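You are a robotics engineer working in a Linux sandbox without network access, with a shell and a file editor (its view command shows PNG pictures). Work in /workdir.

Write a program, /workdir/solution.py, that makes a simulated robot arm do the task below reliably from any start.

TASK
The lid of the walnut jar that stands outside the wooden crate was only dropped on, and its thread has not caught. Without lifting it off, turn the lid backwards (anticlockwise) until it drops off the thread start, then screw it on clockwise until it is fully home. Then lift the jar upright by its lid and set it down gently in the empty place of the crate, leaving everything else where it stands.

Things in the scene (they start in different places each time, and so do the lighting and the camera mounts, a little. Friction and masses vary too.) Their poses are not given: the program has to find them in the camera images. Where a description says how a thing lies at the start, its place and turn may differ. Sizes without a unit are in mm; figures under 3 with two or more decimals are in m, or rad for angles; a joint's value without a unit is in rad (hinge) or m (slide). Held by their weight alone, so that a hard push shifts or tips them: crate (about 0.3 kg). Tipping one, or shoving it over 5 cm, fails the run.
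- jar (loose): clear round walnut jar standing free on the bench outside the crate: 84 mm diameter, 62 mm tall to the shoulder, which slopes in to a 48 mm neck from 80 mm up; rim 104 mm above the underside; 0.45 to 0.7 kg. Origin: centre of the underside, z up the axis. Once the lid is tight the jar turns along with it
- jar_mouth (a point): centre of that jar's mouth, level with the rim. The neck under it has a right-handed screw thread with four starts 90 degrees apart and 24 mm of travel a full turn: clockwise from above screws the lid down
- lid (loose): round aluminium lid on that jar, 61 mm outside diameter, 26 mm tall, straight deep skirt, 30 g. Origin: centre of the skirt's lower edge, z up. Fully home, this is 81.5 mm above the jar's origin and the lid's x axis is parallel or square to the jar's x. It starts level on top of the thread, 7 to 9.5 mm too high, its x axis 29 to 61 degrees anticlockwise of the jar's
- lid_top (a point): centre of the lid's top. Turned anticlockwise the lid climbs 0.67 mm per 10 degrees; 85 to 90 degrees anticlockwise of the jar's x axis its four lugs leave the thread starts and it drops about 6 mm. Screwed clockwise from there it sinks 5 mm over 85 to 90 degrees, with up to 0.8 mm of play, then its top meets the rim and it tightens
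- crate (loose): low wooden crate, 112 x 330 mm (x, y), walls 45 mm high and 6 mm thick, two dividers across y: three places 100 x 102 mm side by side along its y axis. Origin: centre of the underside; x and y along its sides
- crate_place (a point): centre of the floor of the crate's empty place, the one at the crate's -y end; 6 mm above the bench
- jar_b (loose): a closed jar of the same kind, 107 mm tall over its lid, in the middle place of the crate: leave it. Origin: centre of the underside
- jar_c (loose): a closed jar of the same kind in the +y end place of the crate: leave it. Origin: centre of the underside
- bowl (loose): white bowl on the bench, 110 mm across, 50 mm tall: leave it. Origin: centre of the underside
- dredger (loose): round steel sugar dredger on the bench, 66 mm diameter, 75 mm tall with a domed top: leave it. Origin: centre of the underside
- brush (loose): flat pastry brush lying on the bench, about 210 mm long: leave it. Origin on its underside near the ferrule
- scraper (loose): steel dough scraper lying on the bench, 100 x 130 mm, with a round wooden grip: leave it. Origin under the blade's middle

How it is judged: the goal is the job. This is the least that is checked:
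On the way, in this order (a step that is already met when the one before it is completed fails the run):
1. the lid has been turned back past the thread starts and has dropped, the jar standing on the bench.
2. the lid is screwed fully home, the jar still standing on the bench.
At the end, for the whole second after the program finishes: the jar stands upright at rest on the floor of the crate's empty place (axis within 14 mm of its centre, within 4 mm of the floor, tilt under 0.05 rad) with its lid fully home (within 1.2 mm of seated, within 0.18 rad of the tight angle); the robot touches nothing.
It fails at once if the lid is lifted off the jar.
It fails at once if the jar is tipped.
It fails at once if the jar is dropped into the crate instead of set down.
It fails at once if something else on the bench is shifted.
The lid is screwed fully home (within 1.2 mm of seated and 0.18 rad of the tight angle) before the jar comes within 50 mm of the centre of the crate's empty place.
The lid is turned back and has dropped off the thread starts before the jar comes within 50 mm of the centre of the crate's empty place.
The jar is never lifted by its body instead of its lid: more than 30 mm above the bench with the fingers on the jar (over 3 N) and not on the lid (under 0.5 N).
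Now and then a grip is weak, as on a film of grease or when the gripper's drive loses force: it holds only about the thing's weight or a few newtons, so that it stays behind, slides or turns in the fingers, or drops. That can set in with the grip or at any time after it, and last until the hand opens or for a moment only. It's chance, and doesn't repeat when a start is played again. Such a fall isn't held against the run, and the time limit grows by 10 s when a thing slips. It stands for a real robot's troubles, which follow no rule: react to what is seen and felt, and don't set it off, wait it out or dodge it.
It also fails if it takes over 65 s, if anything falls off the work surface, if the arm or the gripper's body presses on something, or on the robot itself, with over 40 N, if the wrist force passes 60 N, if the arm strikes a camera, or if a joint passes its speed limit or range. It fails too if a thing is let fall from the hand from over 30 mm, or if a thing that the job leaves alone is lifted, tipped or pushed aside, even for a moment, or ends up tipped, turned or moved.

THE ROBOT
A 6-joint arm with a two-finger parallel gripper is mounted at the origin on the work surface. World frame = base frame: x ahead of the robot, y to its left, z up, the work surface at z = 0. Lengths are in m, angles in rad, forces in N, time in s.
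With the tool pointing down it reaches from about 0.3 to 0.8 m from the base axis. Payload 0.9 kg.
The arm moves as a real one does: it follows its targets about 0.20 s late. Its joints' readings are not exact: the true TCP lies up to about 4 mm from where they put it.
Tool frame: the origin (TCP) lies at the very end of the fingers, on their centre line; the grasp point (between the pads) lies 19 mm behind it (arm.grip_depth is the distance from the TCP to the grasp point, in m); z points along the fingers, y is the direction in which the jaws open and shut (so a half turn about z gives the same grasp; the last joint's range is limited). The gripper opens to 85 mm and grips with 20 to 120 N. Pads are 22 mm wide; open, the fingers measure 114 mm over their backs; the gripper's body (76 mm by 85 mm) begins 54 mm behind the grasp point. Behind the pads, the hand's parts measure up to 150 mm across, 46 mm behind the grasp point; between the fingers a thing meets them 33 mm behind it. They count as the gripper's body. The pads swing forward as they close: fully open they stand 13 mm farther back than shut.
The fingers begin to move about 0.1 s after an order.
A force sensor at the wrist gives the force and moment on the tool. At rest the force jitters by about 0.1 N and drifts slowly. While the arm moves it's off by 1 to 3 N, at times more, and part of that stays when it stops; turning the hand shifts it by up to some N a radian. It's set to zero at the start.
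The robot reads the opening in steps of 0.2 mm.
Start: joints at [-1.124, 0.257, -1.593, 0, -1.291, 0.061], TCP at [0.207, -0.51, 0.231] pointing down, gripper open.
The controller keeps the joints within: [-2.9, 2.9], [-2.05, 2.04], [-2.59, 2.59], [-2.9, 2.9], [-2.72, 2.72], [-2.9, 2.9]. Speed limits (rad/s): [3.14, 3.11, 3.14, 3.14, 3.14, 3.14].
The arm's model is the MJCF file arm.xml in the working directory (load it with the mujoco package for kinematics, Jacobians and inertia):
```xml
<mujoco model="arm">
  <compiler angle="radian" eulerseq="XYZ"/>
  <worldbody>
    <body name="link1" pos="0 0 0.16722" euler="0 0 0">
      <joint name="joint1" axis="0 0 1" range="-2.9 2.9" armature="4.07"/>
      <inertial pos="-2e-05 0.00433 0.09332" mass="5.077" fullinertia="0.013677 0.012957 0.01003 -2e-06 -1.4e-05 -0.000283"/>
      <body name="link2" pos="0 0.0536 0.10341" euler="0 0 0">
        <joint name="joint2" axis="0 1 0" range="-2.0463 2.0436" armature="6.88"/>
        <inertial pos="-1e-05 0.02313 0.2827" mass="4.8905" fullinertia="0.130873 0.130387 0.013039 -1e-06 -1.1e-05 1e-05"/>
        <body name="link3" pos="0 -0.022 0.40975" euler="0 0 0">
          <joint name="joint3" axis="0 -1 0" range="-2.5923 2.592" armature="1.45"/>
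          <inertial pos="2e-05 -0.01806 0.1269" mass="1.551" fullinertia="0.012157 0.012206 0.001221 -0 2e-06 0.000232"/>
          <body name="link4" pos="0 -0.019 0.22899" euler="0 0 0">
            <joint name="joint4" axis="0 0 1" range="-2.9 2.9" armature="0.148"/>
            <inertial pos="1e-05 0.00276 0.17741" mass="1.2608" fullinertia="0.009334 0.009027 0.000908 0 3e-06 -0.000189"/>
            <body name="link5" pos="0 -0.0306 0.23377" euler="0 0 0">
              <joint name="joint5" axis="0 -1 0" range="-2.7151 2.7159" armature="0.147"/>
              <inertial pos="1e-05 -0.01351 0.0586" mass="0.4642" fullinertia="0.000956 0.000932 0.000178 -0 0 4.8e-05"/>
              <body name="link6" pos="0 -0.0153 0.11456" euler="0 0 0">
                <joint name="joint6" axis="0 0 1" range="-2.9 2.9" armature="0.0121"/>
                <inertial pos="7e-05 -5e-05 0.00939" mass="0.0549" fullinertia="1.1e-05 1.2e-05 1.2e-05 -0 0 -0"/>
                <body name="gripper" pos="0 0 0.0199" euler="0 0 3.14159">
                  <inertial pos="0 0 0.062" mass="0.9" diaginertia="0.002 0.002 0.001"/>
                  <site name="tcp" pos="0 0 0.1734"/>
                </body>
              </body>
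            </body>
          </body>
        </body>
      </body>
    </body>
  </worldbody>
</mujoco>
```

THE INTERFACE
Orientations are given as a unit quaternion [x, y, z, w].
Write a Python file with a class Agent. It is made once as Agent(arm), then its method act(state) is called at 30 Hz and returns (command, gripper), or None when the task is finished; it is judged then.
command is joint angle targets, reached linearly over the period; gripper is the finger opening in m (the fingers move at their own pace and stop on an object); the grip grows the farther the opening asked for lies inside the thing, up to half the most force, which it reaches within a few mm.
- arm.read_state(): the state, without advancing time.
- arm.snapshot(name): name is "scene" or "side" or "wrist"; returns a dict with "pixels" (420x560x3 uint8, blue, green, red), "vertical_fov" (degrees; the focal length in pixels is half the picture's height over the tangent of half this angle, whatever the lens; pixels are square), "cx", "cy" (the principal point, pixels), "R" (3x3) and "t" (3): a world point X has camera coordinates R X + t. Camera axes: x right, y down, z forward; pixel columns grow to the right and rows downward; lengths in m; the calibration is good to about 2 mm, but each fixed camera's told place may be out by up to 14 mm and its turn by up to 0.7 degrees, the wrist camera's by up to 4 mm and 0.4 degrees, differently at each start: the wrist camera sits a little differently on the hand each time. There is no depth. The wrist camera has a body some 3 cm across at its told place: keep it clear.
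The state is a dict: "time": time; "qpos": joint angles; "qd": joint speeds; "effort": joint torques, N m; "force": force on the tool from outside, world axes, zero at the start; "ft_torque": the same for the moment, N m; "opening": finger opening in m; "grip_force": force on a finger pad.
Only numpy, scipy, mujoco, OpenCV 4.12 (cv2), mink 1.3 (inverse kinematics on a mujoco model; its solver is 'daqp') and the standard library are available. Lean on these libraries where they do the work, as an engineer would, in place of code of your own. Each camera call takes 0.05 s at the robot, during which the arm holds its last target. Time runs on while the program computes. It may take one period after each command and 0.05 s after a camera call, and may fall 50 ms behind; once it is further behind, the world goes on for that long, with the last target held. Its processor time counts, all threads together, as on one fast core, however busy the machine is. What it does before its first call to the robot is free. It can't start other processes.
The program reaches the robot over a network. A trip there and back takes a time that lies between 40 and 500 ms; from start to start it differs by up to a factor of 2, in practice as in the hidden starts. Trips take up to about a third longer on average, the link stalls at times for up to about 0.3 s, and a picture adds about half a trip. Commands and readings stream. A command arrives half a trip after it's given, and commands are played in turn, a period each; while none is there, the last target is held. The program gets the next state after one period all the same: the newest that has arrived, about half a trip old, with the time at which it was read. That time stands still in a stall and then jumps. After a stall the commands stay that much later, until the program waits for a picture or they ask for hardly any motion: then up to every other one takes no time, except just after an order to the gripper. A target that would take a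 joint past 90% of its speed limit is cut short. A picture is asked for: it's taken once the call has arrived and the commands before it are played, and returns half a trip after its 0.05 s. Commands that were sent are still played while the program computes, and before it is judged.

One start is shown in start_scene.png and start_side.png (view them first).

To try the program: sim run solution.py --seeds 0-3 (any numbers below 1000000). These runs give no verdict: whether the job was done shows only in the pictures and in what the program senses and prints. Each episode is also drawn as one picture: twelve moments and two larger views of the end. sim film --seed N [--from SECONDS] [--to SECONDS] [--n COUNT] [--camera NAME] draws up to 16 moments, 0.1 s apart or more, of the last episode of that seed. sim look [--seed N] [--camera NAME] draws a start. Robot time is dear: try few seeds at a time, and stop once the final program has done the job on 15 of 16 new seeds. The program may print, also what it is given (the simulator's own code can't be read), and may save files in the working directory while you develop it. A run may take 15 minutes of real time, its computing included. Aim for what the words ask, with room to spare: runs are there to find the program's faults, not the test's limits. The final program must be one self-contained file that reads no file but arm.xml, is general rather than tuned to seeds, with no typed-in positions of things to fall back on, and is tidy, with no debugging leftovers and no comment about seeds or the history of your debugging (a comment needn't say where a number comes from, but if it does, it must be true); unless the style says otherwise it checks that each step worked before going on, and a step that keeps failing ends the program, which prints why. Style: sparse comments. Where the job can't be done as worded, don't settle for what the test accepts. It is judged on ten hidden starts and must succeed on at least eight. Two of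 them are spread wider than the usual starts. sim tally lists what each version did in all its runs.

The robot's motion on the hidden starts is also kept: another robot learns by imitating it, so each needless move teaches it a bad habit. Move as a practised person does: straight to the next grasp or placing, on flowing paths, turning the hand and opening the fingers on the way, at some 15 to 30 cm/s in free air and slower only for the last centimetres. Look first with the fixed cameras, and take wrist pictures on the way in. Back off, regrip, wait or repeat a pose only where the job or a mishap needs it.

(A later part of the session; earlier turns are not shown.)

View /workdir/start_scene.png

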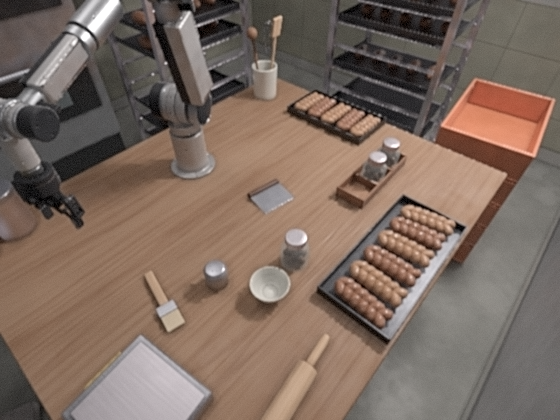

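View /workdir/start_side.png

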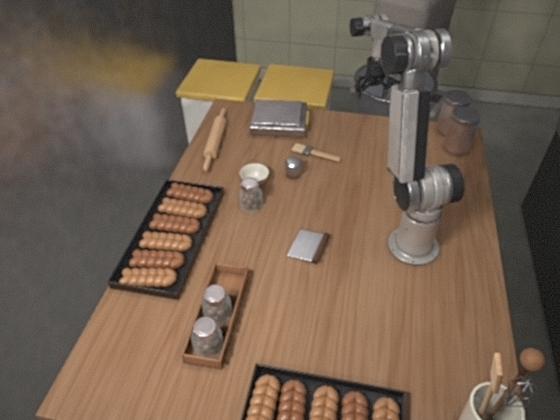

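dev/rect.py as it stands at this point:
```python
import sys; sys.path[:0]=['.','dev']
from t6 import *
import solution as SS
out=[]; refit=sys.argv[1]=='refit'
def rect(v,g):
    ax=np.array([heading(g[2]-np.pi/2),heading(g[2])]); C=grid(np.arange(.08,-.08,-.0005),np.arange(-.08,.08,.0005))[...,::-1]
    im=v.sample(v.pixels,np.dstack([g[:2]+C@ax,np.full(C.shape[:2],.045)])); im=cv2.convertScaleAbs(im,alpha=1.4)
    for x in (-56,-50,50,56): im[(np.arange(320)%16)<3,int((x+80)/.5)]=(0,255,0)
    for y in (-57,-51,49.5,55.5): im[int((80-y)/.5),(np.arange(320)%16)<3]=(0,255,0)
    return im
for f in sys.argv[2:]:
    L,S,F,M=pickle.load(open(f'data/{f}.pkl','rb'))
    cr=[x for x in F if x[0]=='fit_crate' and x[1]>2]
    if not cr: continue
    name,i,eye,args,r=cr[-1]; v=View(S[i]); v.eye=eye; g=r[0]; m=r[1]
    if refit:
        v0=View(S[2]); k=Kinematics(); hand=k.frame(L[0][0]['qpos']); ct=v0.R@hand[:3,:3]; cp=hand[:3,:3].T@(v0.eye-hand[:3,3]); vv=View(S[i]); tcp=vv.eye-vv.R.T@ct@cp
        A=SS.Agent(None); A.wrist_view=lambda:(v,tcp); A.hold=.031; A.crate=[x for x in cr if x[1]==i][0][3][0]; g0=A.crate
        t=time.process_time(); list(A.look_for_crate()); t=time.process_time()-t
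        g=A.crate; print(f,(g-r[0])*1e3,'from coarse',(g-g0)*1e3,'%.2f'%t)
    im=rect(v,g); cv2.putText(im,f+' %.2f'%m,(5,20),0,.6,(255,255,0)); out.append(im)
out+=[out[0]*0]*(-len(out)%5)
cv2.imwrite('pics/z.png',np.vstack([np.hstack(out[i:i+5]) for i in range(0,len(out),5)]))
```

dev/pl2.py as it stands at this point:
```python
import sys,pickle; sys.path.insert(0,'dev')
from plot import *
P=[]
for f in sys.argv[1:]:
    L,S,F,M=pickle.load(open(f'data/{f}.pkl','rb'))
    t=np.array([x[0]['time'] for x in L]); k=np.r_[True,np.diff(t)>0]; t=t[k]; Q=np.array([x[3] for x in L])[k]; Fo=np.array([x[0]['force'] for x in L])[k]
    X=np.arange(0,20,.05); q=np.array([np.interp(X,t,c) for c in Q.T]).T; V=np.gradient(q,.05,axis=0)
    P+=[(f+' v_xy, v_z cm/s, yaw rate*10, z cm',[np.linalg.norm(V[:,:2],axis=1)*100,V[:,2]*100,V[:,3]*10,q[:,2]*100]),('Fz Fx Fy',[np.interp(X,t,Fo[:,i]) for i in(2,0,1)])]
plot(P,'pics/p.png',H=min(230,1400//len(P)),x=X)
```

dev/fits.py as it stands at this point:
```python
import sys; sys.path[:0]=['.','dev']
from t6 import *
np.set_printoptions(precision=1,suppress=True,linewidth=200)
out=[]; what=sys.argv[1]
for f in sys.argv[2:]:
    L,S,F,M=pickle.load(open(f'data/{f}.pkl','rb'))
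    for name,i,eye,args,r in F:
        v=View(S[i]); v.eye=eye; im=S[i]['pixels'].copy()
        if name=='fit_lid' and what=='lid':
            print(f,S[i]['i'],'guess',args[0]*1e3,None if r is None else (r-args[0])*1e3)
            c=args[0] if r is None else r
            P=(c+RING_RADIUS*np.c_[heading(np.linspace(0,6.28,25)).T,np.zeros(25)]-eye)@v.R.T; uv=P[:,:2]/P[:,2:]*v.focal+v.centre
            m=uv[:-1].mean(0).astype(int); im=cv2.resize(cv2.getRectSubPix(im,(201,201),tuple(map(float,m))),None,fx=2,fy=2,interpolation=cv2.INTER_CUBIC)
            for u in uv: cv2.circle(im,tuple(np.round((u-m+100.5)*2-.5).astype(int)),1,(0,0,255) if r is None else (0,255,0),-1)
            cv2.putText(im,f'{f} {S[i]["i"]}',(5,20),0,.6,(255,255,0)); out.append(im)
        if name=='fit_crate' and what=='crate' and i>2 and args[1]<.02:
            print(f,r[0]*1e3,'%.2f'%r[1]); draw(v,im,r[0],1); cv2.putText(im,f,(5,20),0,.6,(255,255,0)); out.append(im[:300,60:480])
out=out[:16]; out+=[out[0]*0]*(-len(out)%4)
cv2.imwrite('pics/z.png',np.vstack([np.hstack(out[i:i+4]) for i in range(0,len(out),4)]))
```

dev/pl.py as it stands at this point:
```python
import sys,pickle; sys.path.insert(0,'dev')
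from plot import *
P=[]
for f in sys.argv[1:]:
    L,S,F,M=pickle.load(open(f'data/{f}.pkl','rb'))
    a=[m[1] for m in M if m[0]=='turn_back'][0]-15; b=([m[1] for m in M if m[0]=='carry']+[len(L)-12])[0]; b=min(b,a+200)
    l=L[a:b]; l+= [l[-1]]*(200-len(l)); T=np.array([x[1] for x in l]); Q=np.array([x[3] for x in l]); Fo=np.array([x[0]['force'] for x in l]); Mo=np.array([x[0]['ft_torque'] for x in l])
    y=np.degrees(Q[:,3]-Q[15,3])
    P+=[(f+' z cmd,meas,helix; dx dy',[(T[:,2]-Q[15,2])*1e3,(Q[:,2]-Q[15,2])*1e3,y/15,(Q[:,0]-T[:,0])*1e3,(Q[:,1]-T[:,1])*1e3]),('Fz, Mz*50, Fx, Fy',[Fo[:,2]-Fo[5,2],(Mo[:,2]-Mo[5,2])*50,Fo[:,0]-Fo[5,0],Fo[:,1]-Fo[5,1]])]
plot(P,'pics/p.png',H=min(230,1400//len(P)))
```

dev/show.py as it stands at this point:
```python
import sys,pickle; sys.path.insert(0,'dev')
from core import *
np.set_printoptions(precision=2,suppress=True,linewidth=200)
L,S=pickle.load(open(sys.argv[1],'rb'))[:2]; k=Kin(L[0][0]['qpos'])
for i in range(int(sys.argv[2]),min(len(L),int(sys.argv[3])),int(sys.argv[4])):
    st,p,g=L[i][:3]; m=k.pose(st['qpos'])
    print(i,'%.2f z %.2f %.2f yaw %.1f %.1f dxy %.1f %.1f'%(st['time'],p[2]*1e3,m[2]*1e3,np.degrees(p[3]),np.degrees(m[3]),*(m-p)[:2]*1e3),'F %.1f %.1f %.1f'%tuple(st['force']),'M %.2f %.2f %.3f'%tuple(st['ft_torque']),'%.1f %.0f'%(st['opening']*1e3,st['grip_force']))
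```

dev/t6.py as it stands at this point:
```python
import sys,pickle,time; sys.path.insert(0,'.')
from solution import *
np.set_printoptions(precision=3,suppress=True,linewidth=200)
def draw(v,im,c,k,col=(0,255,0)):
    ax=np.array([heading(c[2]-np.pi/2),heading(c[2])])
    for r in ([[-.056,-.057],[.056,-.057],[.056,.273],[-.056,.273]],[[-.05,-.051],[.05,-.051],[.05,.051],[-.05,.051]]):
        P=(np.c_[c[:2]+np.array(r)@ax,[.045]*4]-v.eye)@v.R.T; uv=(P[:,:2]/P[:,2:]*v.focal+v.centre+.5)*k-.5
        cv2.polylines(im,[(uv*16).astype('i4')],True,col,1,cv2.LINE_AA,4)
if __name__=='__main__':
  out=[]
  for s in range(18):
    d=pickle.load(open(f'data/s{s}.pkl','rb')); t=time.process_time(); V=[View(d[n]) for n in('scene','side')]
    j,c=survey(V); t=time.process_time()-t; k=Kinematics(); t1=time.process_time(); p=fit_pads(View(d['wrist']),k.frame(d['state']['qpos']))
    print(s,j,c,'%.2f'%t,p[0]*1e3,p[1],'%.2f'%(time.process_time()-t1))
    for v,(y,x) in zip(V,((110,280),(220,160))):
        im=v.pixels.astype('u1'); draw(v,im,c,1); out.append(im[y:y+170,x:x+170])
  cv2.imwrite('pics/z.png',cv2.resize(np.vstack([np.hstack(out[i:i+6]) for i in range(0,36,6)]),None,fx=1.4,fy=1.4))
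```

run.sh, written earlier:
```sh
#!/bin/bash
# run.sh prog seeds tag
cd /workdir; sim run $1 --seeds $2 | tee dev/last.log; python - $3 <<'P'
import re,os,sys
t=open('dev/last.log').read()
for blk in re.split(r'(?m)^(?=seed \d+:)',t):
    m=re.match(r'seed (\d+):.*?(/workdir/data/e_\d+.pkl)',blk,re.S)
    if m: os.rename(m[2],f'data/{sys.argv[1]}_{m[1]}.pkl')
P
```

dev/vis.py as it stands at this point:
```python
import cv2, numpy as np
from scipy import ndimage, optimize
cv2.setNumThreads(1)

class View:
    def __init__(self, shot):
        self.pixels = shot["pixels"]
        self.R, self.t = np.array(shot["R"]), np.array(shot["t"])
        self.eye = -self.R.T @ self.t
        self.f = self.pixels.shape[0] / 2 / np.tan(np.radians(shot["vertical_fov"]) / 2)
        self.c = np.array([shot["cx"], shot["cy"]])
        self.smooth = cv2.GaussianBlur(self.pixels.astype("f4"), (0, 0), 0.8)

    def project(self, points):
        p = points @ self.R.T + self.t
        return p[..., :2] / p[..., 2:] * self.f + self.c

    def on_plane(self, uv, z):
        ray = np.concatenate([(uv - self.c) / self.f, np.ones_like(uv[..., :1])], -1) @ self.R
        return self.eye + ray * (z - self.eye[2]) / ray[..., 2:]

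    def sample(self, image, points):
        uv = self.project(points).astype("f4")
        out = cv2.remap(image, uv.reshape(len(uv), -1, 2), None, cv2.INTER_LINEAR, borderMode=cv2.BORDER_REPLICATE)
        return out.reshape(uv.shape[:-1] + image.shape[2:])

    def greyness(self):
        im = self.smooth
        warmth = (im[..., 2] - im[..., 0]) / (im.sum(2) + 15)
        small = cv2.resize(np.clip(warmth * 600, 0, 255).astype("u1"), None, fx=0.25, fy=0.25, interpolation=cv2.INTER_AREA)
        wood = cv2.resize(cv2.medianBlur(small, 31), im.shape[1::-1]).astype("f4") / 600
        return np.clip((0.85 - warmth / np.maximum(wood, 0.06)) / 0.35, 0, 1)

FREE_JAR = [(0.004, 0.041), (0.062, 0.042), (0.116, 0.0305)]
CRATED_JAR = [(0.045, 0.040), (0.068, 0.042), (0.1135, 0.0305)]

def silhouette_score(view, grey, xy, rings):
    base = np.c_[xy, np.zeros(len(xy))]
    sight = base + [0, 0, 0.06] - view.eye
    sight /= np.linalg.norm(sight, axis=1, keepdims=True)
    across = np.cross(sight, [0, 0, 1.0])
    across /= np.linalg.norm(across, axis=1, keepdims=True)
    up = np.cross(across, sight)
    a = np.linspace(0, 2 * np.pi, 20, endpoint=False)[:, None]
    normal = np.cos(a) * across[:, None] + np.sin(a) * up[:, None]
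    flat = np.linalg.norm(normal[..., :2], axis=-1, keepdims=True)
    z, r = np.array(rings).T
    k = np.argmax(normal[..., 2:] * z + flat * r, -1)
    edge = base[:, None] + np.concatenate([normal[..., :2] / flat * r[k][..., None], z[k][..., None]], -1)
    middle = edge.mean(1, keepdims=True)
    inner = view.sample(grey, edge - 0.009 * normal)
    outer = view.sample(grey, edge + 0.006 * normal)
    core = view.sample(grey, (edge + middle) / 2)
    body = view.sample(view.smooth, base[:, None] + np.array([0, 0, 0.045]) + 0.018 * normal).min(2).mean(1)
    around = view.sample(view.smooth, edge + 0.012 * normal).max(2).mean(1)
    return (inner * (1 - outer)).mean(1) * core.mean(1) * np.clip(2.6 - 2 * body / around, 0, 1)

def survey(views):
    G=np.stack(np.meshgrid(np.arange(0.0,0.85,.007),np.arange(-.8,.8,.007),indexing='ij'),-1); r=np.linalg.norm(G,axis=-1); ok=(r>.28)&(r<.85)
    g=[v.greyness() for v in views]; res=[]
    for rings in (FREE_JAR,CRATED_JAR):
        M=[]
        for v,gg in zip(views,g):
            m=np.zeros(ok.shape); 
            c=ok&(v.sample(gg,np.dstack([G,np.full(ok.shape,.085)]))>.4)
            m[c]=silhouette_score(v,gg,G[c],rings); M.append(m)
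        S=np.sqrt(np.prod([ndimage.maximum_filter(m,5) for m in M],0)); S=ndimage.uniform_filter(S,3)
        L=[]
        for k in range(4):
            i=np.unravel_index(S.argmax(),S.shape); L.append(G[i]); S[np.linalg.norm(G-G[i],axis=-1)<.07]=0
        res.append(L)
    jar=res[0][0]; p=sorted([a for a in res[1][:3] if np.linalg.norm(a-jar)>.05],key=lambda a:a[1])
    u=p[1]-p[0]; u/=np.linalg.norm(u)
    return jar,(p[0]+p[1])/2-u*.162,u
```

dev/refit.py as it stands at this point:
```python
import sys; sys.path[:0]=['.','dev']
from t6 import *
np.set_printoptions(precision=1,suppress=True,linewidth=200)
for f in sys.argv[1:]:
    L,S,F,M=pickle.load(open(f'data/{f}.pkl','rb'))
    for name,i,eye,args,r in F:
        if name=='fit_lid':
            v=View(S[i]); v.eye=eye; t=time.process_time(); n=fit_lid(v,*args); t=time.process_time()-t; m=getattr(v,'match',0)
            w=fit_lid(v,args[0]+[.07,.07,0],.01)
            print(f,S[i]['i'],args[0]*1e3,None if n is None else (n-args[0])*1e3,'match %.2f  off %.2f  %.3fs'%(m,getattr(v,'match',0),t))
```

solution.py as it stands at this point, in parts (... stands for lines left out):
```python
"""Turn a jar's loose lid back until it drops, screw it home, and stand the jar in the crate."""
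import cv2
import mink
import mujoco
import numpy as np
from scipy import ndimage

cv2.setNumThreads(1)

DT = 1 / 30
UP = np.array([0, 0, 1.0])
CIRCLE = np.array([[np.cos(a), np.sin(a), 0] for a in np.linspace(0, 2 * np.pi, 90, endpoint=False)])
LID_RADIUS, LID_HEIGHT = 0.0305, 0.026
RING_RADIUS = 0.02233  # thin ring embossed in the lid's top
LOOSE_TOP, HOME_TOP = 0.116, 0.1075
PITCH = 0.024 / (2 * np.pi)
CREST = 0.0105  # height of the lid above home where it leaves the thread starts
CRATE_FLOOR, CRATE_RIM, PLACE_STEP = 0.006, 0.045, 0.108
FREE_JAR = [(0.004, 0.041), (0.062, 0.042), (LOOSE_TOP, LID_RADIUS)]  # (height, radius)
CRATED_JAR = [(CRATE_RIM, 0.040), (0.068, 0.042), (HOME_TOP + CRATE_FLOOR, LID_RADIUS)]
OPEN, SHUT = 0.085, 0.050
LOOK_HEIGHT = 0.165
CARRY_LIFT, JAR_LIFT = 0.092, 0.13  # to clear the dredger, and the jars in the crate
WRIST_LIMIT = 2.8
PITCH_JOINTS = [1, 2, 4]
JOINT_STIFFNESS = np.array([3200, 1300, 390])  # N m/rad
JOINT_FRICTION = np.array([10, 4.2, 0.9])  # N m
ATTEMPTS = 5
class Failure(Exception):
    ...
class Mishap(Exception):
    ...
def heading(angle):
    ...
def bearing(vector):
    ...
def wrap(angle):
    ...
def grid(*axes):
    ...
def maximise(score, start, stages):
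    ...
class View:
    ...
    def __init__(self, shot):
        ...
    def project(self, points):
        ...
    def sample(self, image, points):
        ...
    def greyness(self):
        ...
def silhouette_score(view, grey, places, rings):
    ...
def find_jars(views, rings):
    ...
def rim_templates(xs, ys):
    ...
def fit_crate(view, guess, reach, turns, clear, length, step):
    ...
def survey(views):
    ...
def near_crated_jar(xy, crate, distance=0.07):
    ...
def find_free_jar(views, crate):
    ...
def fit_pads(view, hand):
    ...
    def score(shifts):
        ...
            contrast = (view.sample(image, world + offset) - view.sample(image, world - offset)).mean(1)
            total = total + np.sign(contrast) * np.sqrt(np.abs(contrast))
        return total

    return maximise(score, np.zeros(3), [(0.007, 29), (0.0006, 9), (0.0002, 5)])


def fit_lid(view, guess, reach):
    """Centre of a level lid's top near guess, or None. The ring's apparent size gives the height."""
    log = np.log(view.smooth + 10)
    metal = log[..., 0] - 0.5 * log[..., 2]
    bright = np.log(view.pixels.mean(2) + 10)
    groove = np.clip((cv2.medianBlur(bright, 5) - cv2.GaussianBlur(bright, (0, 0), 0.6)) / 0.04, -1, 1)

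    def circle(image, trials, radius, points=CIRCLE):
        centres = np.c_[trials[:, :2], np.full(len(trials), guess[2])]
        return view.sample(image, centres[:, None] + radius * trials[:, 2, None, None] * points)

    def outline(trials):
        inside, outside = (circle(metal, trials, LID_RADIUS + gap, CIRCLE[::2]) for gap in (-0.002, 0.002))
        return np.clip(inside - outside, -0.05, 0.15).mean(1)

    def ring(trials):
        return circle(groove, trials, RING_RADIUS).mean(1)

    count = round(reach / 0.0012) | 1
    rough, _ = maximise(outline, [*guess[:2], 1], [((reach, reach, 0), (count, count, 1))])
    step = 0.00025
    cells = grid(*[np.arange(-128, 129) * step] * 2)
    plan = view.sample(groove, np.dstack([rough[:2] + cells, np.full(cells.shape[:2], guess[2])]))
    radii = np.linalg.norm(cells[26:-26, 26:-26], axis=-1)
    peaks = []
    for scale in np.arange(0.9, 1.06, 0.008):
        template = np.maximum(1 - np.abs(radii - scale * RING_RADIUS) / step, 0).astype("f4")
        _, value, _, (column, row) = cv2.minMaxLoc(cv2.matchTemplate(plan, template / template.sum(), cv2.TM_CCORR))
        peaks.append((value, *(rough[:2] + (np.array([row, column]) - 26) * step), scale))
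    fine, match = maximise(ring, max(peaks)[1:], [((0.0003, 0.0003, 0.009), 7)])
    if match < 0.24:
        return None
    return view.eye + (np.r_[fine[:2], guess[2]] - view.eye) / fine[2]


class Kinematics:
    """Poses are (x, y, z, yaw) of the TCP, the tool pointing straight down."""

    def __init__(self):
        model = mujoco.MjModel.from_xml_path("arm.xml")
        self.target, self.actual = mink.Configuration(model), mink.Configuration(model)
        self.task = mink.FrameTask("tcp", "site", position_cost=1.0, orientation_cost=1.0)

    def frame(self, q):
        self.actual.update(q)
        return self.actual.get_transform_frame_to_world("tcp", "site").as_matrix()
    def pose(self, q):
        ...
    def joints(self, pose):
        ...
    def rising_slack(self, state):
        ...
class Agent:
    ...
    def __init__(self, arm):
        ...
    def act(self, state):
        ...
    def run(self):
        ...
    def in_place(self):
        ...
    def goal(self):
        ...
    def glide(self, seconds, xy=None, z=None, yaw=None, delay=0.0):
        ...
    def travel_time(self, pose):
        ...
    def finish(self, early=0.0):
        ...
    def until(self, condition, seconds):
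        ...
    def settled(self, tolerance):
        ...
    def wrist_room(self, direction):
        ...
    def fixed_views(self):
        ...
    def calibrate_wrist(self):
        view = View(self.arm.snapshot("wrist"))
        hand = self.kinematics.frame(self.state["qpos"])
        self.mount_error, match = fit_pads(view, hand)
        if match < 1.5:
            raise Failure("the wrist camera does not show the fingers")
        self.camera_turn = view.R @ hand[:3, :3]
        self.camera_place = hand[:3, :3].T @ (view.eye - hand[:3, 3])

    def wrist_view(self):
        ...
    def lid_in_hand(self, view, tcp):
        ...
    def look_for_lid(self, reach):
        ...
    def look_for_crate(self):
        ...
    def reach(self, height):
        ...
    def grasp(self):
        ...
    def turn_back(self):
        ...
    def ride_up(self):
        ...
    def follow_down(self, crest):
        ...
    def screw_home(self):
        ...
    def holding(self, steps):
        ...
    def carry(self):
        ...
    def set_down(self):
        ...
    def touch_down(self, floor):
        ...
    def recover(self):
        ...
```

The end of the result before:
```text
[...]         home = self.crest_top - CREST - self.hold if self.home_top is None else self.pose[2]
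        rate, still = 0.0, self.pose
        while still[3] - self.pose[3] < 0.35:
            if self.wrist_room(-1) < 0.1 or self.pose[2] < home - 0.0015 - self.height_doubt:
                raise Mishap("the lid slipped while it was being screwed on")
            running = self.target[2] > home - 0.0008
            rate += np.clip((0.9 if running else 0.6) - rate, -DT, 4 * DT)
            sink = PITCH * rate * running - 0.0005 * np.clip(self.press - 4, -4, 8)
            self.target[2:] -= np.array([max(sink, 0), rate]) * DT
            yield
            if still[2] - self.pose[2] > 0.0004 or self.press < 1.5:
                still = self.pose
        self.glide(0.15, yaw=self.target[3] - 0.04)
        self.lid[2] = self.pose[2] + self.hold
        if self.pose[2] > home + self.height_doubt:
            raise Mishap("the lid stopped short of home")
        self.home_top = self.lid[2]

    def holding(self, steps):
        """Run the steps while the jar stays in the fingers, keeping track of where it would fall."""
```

```bash
cd /workdir; python - <<'E'
s=open('solution.py').read()
a="""        self.mount_error, match = fit_pads(view, hand)
        if match < 1.5:
            raise Failure("the wrist camera does not show the fingers")
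"""
assert a in s
s=s.replace(a,"""        error, match = fit_pads(view, hand)
        self.mount_error = error if match > 1.5 else np.zeros(3)
""")
open('solution.py','w').write(s)
E
dev/run.sh dev/wrapd.py 13-16 c; python dev/rect.py refit c_13 c_14 c_15 c_16 i_7 i_8 i_9 i_11 i_12;  python dev/pl2.py c_13 c_14 c_15 c_16
```

View /workdir/pics/z.png

View /workdir/pics/p.png

```text
seed 13: ran (17.46 s, 0.3 s of it while the program computed)
  peaks (forces smoothed over 0.04 s; joint_speed as a share of its limit): {'wrist_N': 17.49, 'joint_speed': 0.28}
  printed:
    Done: the lid is home, 10.5 mm below where it dropped off the thread, and the jar stands 0.4 mm from the centre of its place.
    reach@0/0.0 grasp@68/3.1 turn_back@116/4.9 screw_home@179/7.3 carry@257/10.0 set_down@325/12.5
    {'crest_top': np.float64(0.1167), 'home_top': np.float64(0.1062), 'hold': np.float64(0.0311), 'offset': array([0.    , 0.    , 0.0311]), 'crate': array([0.5174, 0.2199, 1.4211])}
    /workdir/data/e_219846057371.pkl
seed 14: ran (23.42 s, 0.43 s of it while the program computed)
  peaks (forces smoothed over 0.04 s; joint_speed as a share of its limit): {'wrist_N': 20.56, 'joint_speed': 0.43}
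  printed:
    At 6.8 s the lid slid in the fingers.
    Done: the lid is home, 10.4 mm below where it dropped off the thread, and the jar stands 0.4 mm from the centre of its place.
    reach@0/0.0 grasp@58/2.7 turn_back@102/4.4 recover@175/6.8 reach@182/7.2 grasp@218/8.4 turn_back@252/9.8 screw_home@348/13.2 carry@426/15.8 set_down@500/18.6
    {'crest_top': np.float64(0.1183), 'home_top': np.float64(0.1078), 'hold': np.float64(0.0312), 'offset': array([0.    , 0.    , 0.0312]), 'crate': array([0.5542, 0.2127, 1.7805])}
    /workdir/data/e_219855759999.pkl
seed 15: ran (18.7 s, 0.45 s of it while the program computed)
  peaks (forces smoothed over 0.04 s; joint_speed as a share of its limit): {'wrist_N': 16.35, 'joint_speed': 0.28}
  printed:
    Done: the lid is home, 11.0 mm below where it dropped off the thread, and the jar stands 0.7 mm from the centre of its place.
    reach@0/0.0 grasp@70/3.2 turn_back@119/5.0 screw_home@215/8.6 carry@309/11.7 set_down@363/13.9
    {'crest_top': np.float64(0.1183), 'home_top': np.float64(0.1073), 'hold': np.float64(0.031), 'offset': array([-0.003 , -0.0016,  0.03  ]), 'crate': array([0.509 , 0.101 , 1.2779])}
    /workdir/data/e_219846884119.pkl
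seed 16: ran (18.21 s, 0.52 s of it while the program computed)
  peaks (forces smoothed over 0.04 s; joint_speed as a share of its limit): {'wrist_N': 20.37, 'joint_speed': 0.28}
  printed:
    Done: the lid is home, 10.3 mm below where it dropped off the thread, and the jar stands 0.9 mm from the centre of its place.
    reach@0/0.0 grasp@61/3.0 turn_back@107/4.7 screw_home@174/7.2 carry@256/9.9 set_down@335/12.9
    {'crest_top': np.float64(0.1192), 'home_top': np.float64(0.1089), 'hold': np.float64(0.0311), 'offset': array([-0.0009, -0.0007,  0.0285]), 'crate': array([0.5627, 0.2414, 1.4687])}
    /workdir/data/e_219848989615.pkl
seed 13 drawn, picture: /workdir/pics/film_40_13.png
seed 14 drawn, picture: /workdir/pics/film_40_14.png
seed 15 drawn, picture: /workdir/pics/film_40_15.png
seed 16 drawn, picture: /workdir/pics/film_40_16.png
4 run
c_13 [0. 0. 0.] from coarse [ 0.362 -5.11  25.   ] 0.20
c_14 [0. 0. 0.] from coarse [  1.909 -14.928 -25.   ] 0.16
c_15 [0. 0. 0.] from coarse [-11.281  -7.289  10.   ] 0.16
c_16 [-0.03   0.003  0.   ] from coarse [ -8.793   2.76  -15.   ] 0.16
i_7 [0. 0. 0.] from coarse [-4.287 -1.274 15.   ] 0.17
i_8 [0. 0. 0.] from coarse [-19.643  40.389  15.   ] 0.17
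i_9 [ -0.987  -0.16  -15.   ] from coarse [  2.476 -34.042 -40.   ] 0.21
i_11 [0. 0. 0.] from coarse [-17.625  10.722 -25.   ] 0.21
i_12 [0. 0. 0.] from coarse [-23.277  27.755 -15.   ] 0.15
```

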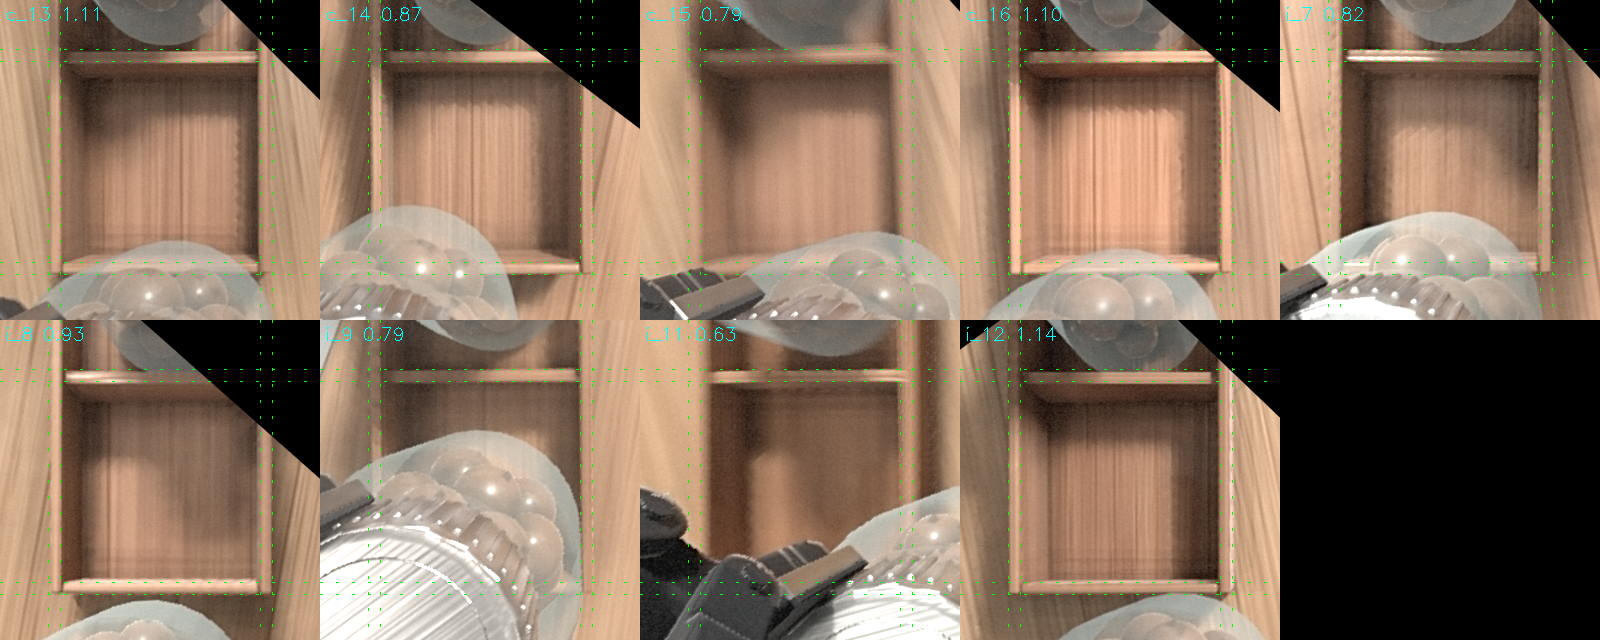

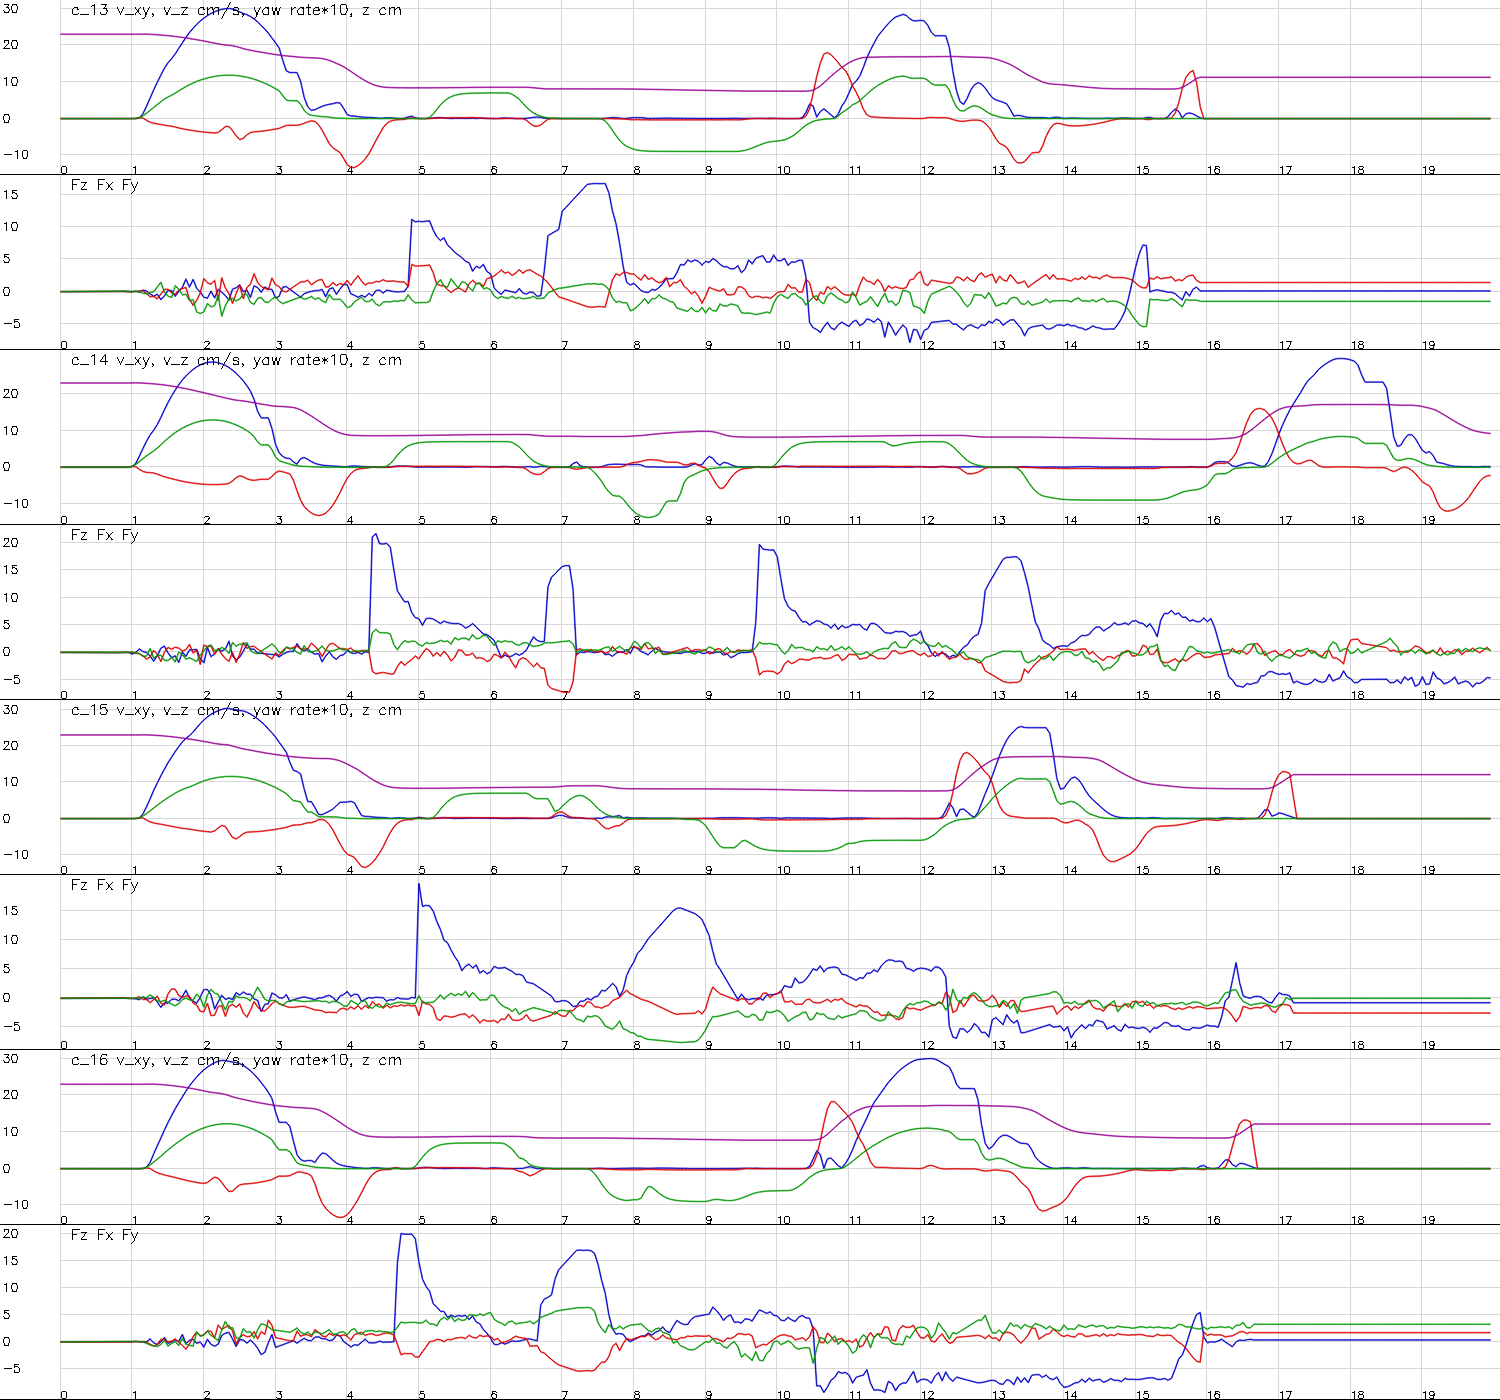

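```bash
cd /workdir; python dev/fits.py lid c_14 c_15 c_16 c_13; python dev/pl.py c_14 c_15; python dev/show.py data/c_15.pkl 150 218 2
```

View /workdir/pics/z.png

```text
c_14 58 guess [ 434. -185.  116.] [-6.9 -0.4  1.4]
c_14 175 guess [ 426.6 -185.2  116.1] [ 0.6 -2.2 -4.2]
c_14 218 guess [ 427.1 -185.4  117.4] [-0.2 -1.  -3.8]
c_14 347 guess [ 427.1 -186.8  113.7] [ 0.2  0.2 -0.1]
c_14 497 guess [538.5 149.8 203. ] [-0.2 -0.1 -0.8]
c_14 598 guess [554.3 212.5 113.8] [-0.2  0.5  0.6]
c_15 70 guess [ 567. -164.  116.] [12.1  6.9 -1.4]
c_15 214 guess [ 580.6 -158.   112.8] [ 1.2 -1.3  2.1]
c_15 360 guess [534.8  18.5 202. ] [-3.  -1.6 -1. ]
c_15 462 guess [512.2 102.8 113.3] [-2.5 -1.7  0.6]
c_16 61 guess [ 539. -241.  116.] [-9.4  7.5  1.2]
c_16 173 guess [ 529.6 -233.2  114.7] [-0.2 -1.2 -2.5]
c_16 332 guess [564.1 161.2 203.6] [-0.9 -0.7 -2.6]
c_16 448 guess [563.6 242.2 114.9] [-0.8  0.  -1.1]
c_13 68 guess [ 539. -164.  116.] [ 9.7  6.1 -0.8]
c_13 178 guess [ 549.  -157.6  112.2] [-0.2 -0.   0.2]
c_13 322 guess [520.1 141.4 201.1] [-0.5 -0.1 -0.3]
c_13 427 guess [517.6 220.  112.2] [-0.1 -0.5 -0.6]
150 6.03 z 84.92 85.46 yaw 81.1 67.9 dxy 0.6 0.0 F -3.8 0.8 5.6 M 0.15 0.41 -0.075 59.6 63
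152 6.12 z 85.11 85.64 yaw 83.8 71.2 dxy 0.6 0.1 F -4.6 -0.7 5.1 M 0.03 0.41 -0.058 59.6 63
154 6.18 z 85.29 85.76 yaw 86.4 73.9 dxy 0.6 0.0 F -3.7 -1.6 5.4 M -0.04 0.40 -0.048 59.6 63
156 6.25 z 85.47 85.88 yaw 89.1 76.6 dxy 0.6 0.0 F -2.7 -1.8 4.9 M -0.08 0.36 -0.048 59.6 63
158 6.30 z 85.65 85.97 yaw 91.8 78.6 dxy 0.6 0.0 F -3.7 -2.2 4.6 M -0.11 0.36 -0.041 59.6 63
160 6.38 z 85.80 86.14 yaw 94.4 81.9 dxy 0.6 0.0 F -4.2 -2.8 3.8 M -0.10 0.36 -0.028 59.6 63
162 6.43 z 85.97 86.24 yaw 97.1 83.9 dxy 0.5 0.1 F -3.6 -2.2 4.5 M -0.07 0.36 -0.035 59.6 63
164 6.52 z 86.11 86.40 yaw 99.8 87.3 dxy 0.5 0.1 F -2.4 -1.7 2.8 M -0.09 0.33 -0.031 59.6 64
166 6.57 z 86.24 86.48 yaw 102.5 89.3 dxy 0.5 0.1 F -4.0 -1.5 2.8 M -0.10 0.31 -0.029 59.6 64
168 6.57 z 86.37 86.48 yaw 105.1 89.3 dxy 0.5 0.1 F -4.0 -1.5 2.8 M -0.10 0.31 -0.029 59.6 64
170 6.57 z 86.51 86.48 yaw 107.8 89.3 dxy 0.5 0.1 F -4.0 -1.5 2.8 M -0.10 0.31 -0.029 59.6 64
172 6.57 z 86.64 86.48 yaw 110.5 89.3 dxy 0.5 0.1 F -4.0 -1.5 2.8 M -0.10 0.31 -0.029 59.6 64
174 6.85 z 86.75 86.67 yaw 113.2 98.2 dxy 0.3 0.1 F -2.9 -2.4 0.4 M -0.14 0.23 0.015 59.6 64
176 6.92 z 86.69 87.26 yaw 114.9 98.9 dxy 0.6 0.0 F -2.2 -2.8 -0.6 M -0.12 0.15 0.043 59.6 64
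178 6.97 z 86.01 88.16 yaw 116.4 99.5 dxy 1.1 -0.1 F -2.9 -2.0 -0.6 M -0.11 0.19 0.050 59.6 65
180 7.05 z 84.90 89.63 yaw 116.8 101.2 dxy 1.8 -0.2 F -3.1 -2.2 -0.4 M -0.04 0.24 0.034 59.6 64
182 7.12 z 83.66 90.07 yaw 116.8 103.1 dxy 1.9 -0.3 F -2.0 -2.5 -0.8 M -0.11 0.20 0.045 59.6 65
184 7.17 z 82.55 90.22 yaw 116.8 105.0 dxy 2.0 -0.3 F -1.9 -3.5 -1.2 M -0.16 0.14 0.046 59.6 65
186 7.25 z 81.86 90.40 yaw 116.8 107.7 dxy 2.2 -0.3 F -1.2 -3.7 -0.5 M -0.21 0.07 0.038 59.6 65
188 7.31 z 81.63 90.48 yaw 116.8 109.9 dxy 2.3 -0.3 F -1.4 -4.1 -0.5 M -0.25 0.02 0.040 59.6 65
190 7.38 z 81.36 90.48 yaw 116.8 112.3 dxy 2.3 -0.3 F -0.8 -3.6 -0.0 M -0.16 0.03 0.038 59.6 65
192 7.45 z 81.10 90.48 yaw 116.8 114.0 dxy 2.2 -0.3 F -1.5 -3.0 0.2 M -0.16 0.10 0.053 59.6 65
194 7.52 z 80.83 90.28 yaw 116.8 115.2 dxy 2.3 -0.3 F -1.4 -3.2 0.5 M -0.25 0.15 0.043 59.6 65
196 7.58 z 80.56 88.97 yaw 116.8 115.9 dxy 2.4 -0.4 F -1.7 -4.5 0.9 M -0.42 0.08 0.054 59.6 65
198 7.66 z 80.30 86.78 yaw 116.8 116.3 dxy 2.0 -0.3 F -1.2 -5.0 1.9 M -0.56 -0.05 0.054 59.6 65
200 7.71 z 80.03 85.47 yaw 116.8 116.5 dxy 1.8 -0.3 F -0.2 -5.7 3.1 M -0.71 -0.18 0.047 59.6 65
202 7.78 z 79.76 84.19 yaw 116.8 116.7 dxy 1.4 -0.3 F 0.0 -3.4 -0.5 M -0.15 -0.17 0.075 59.6 65
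204 7.85 z 79.50 82.72 yaw 116.8 116.8 dxy 0.8 -0.2 F 0.9 -5.2 1.5 M -0.38 -0.23 0.084 59.6 65
206 7.92 z 79.23 82.33 yaw 116.8 116.8 dxy 1.1 -0.3 F 1.3 -5.6 4.6 M -0.58 -0.41 0.049 59.6 65
208 7.98 z 78.96 82.25 yaw 116.8 116.8 dxy 1.2 -0.3 F 0.6 -5.9 5.8 M -0.67 -0.39 0.035 59.6 65
210 8.05 z 78.70 82.18 yaw 116.8 116.8 dxy 1.3 -0.4 F 0.2 -6.5 7.7 M -0.79 -0.32 0.027 59.6 65
212 8.11 z 78.43 82.13 yaw 116.8 116.8 dxy 1.3 -0.4 F -0.2 -6.5 8.3 M -0.80 -0.26 0.021 59.6 65
214 8.18 z 81.10 82.06 yaw 116.8 116.8 dxy 1.4 -0.5 F -0.4 -7.0 10.0 M -0.85 -0.21 0.002 59.6 66
216 8.61 z 81.10 81.84 yaw 116.0 116.9 dxy 1.5 -0.9 F -2.8 -7.6 15.5 M -0.91 0.18 -0.044 59.6 66
```

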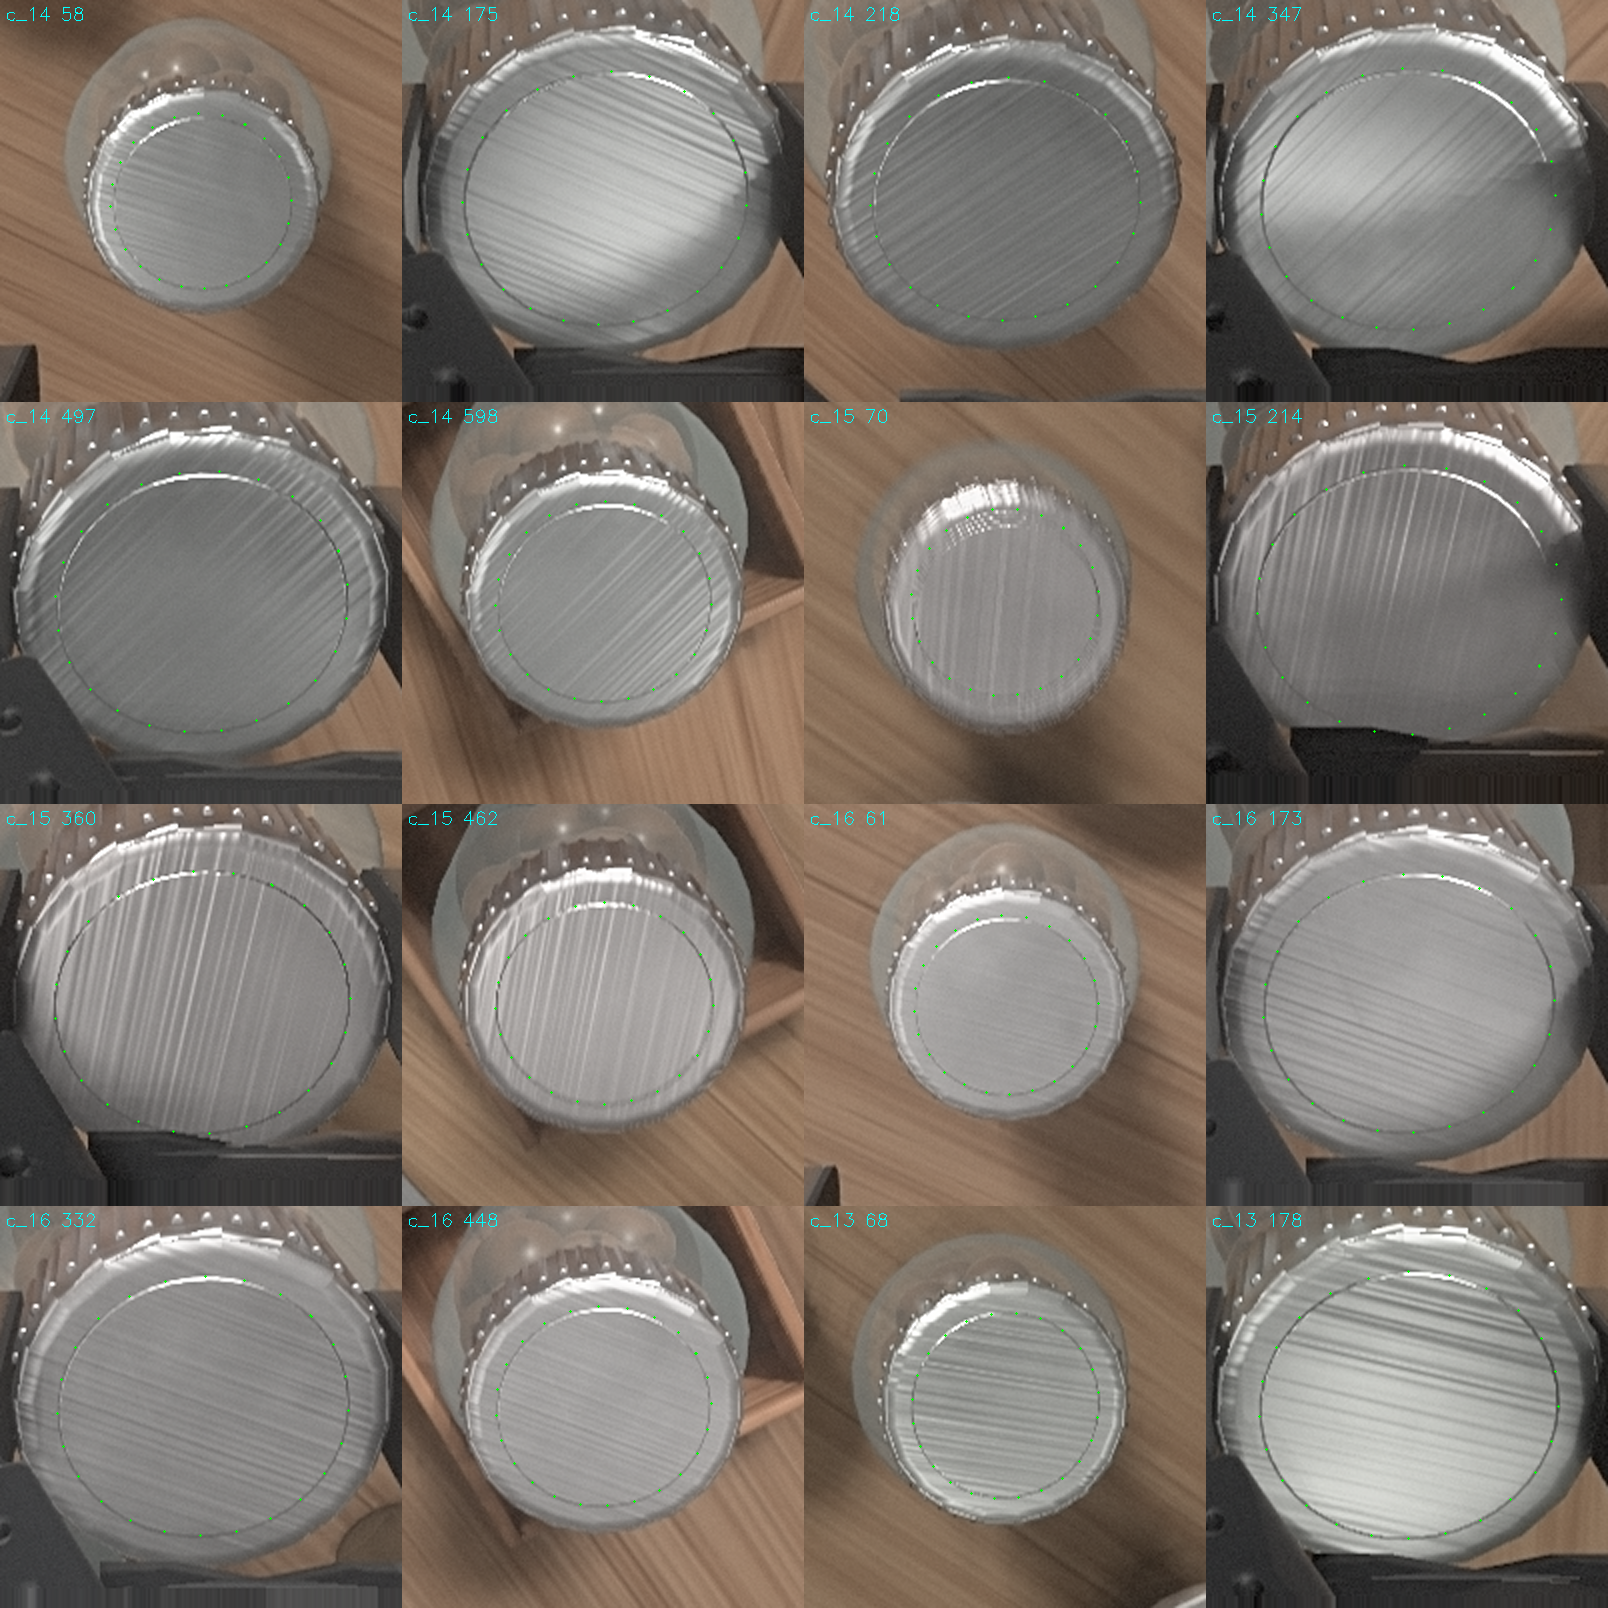

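```bash
cd /workdir; python - <<'E'
s=open('solution.py').read()
def rep(a,b):
    global s
    assert s.count(a)==1,a
    s=s.replace(a,b)
a=s.index("def fit_lid"); b=s.index("class Kinematics")
s=s[:a]+'''def fit_lid(view, guess, reach):
    """Centre of a level lid's top near guess, or None. The ring's apparent size gives the height."""
    log = np.log(view.smooth + 10)
    metal = log[..., 0] - 0.5 * log[..., 2]
    bright = np.log(view.pixels.mean(2) + 10)
    groove = (cv2.medianBlur(bright, 5) - cv2.GaussianBlur(bright, (0, 0), 0.6)) / 0.04

    def outline(trials):
        inside, outside = (view.sample(metal, trials[:, None] + (LID_RADIUS + gap) * CIRCLE[::2])
                           for gap in (-0.002, 0.002))
        return np.clip(inside - outside, -0.05, 0.15).mean(1)

    count = round(reach / 0.0012) | 1
    rough, _ = maximise(outline, guess, [((reach, reach, 0), (count, count, 1))])

    step, margin = 0.00025, 26
    cells = grid(*[np.arange(-128, 129) * step] * 2, [0])[:, :, 0]
    plan = np.clip(view.sample(groove, rough + cells), -1, 1)
    distances = np.linalg.norm(cells[margin:-margin, margin:-margin], axis=-1)
    peaks = []
    for radius in RING_RADIUS * np.arange(0.9, 1.06, 0.008):
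        template = np.maximum(1 - np.abs(distances - radius) / step, 0).astype("f4")
        _, match, _, (column, row) = cv2.minMaxLoc(cv2.matchTemplate(plan, template / template.sum(), cv2.TM_CCORR))
        peaks.append((match, row, column, radius))
    match, row, column, radius = max(peaks)
    if match < 0.2:
        return None
    centre = rough + np.array([row - margin, column - margin, 0]) * step

    # The ring is dark except where it glints, so along each ray take the strongest line of either kind.
    radii = radius + np.linspace(-0.0012, 0.0012, 49)
    rays = np.c_[heading(np.linspace(0, 2 * np.pi, 360, endpoint=False)).T, np.zeros(360)]
    lines = view.sample(groove, centre + radii[:, None] * rays[:, None]).reshape(len(CIRCLE), -1, len(radii)).mean(1)
    found = radii[np.abs(lines).argmax(1)]
    terms = np.c_[CIRCLE[:, :2], np.ones(len(CIRCLE))]
    dx, dy, radius = optimize.least_squares(lambda x: terms @ x - found, [0, 0, radius], lambda x: terms,
                                            loss="cauchy", f_scale=0.00015, x_scale=0.001, gtol=None).x
    return view.eye + (centre + [dx, dy, 0] - view.eye) * RING_RADIUS / radius


'''+s[b:]
rep("from scipy import ndimage","from scipy import ndimage, optimize")
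open('solution.py','w').write(s)
E
cat > dev/refit.py <<'E'
import sys; sys.path[:0]=['.','dev']
from t6 import *
np.set_printoptions(precision=1,suppress=True,linewidth=200)
for f in sys.argv[1:]:
    L,S,F,M=pickle.load(open(f'data/{f}.pkl','rb')); o=f'{f:5s}'; d0=None
    tb=[m[1] for m in M if m[0]=='recover']+[1e9]
    for name,i,eye,args,r in F:
        if name=='fit_lid' and S[i]['i']<=tb[0]:
            v=View(S[i]); v.eye=eye; g=args[0].copy(); t=time.process_time(); n=fit_lid(v,g,args[1]); t=time.process_time()-t
            if d0 is None:
                k=[m[1] for m in M if m[0]=='turn_back'][0]; used=L[k-3][1][:3]+[0,0,.0317]; d0=n-used; o+=f' first {n[2]*1e3:.1f} (was {used[2]*1e3:.1f})'
            else: o+='  '+(str((n-g-[0,0,d0[2]])*1e3) if n is not None else 'None')
    print(o,'%.2f'%t)
E
python dev/refit.py a_0 a_2 b_2 b_3 b_4 b_5 i_6 i_7 i_8 i_9 i_10 i_11 i_12 c_13 c_14 c_15 c_16
```

```text
a_0   first 113.8 (was 114.0)  [ 0.4 -0.2  0.4]  [ 0.1 -0.5  0.2]  [-0.2  0.7  0.2] 0.07
a_2   first 112.5 (was 112.4)  [ 0.5 -0.8 -0. ] 0.06
b_2   first 112.7 (was 112.0)  [ 0.4 -0.6 -0.1]  [-0.5 -0.4 -0.1]  [ 0.  -0.9  0.1] 0.06
b_3   first 114.1 (was 113.0)  [0.3 0.1 0.1]  [ 0.3 -0.1 -0. ]  [ 0.2  0.1 -0. ] 0.06
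b_4   first 113.1 (was 113.0)  [ 0.2 -0.   0.3]  [ 0.2 -0.2  0.4]  [-0.1  0.2  0.4] 0.07
b_5   first 114.2 (was 115.8)  [-0.  -1.3 -0. ]  [-1.2 -0.8 -0.2]  [-0.6 -1.1 -0.3] 0.06
i_6   first 112.6 (was 111.4)  [-0.1  0.2  0.8]  [ 0.1 -0.   0.5] 0.06
i_7   first 113.3 (was 114.0)  [ 0.1 -0.6  0.4] 0.07
i_8   first 113.9 (was 114.6)  [-0.1 -0.9  0.5] 0.06
i_9   first 114.6 (was 114.6)  [ 0.2 -1.3 -0.1]  [-0.7 -1.  -0.2]  [-3.7 -5.3 -0.1] 0.06
i_10  first 113.0 (was 113.0)  [ 0.4 -0.3  0.5] 0.06
i_11  first 112.5 (was 113.6)  [-0.  -1.   0.4]  [ 0.7 -0.8  0.1]  [-1.  -0.4  0. ]  [-0.7 -0.9  0.7] 0.07
i_12  first 113.4 (was 113.6)  [ 0.3 -0.3  0.2] 0.07
c_13  first 114.5 (was 115.2)  [-0.1 -0.6  0.3]  [-0.7 -0.5  0. ]  [-0.  -0.4  0. ] 0.06
c_14  first 113.3 (was 117.4)  [ 0.9 -2.4 -0.4] 0.06
c_15  first 111.7 (was 114.6)  [ 1.7 -2.9  2.6]  [-3.4 -1.8  1.5]  [-2.9 -2.1  2.8] 0.07
c_16  first 114.2 (was 117.2)  [-0.1 -1.6  0.1]  [-1.2 -1.2 -0.1]  [-1.3 -1.   0.1] 0.07
```

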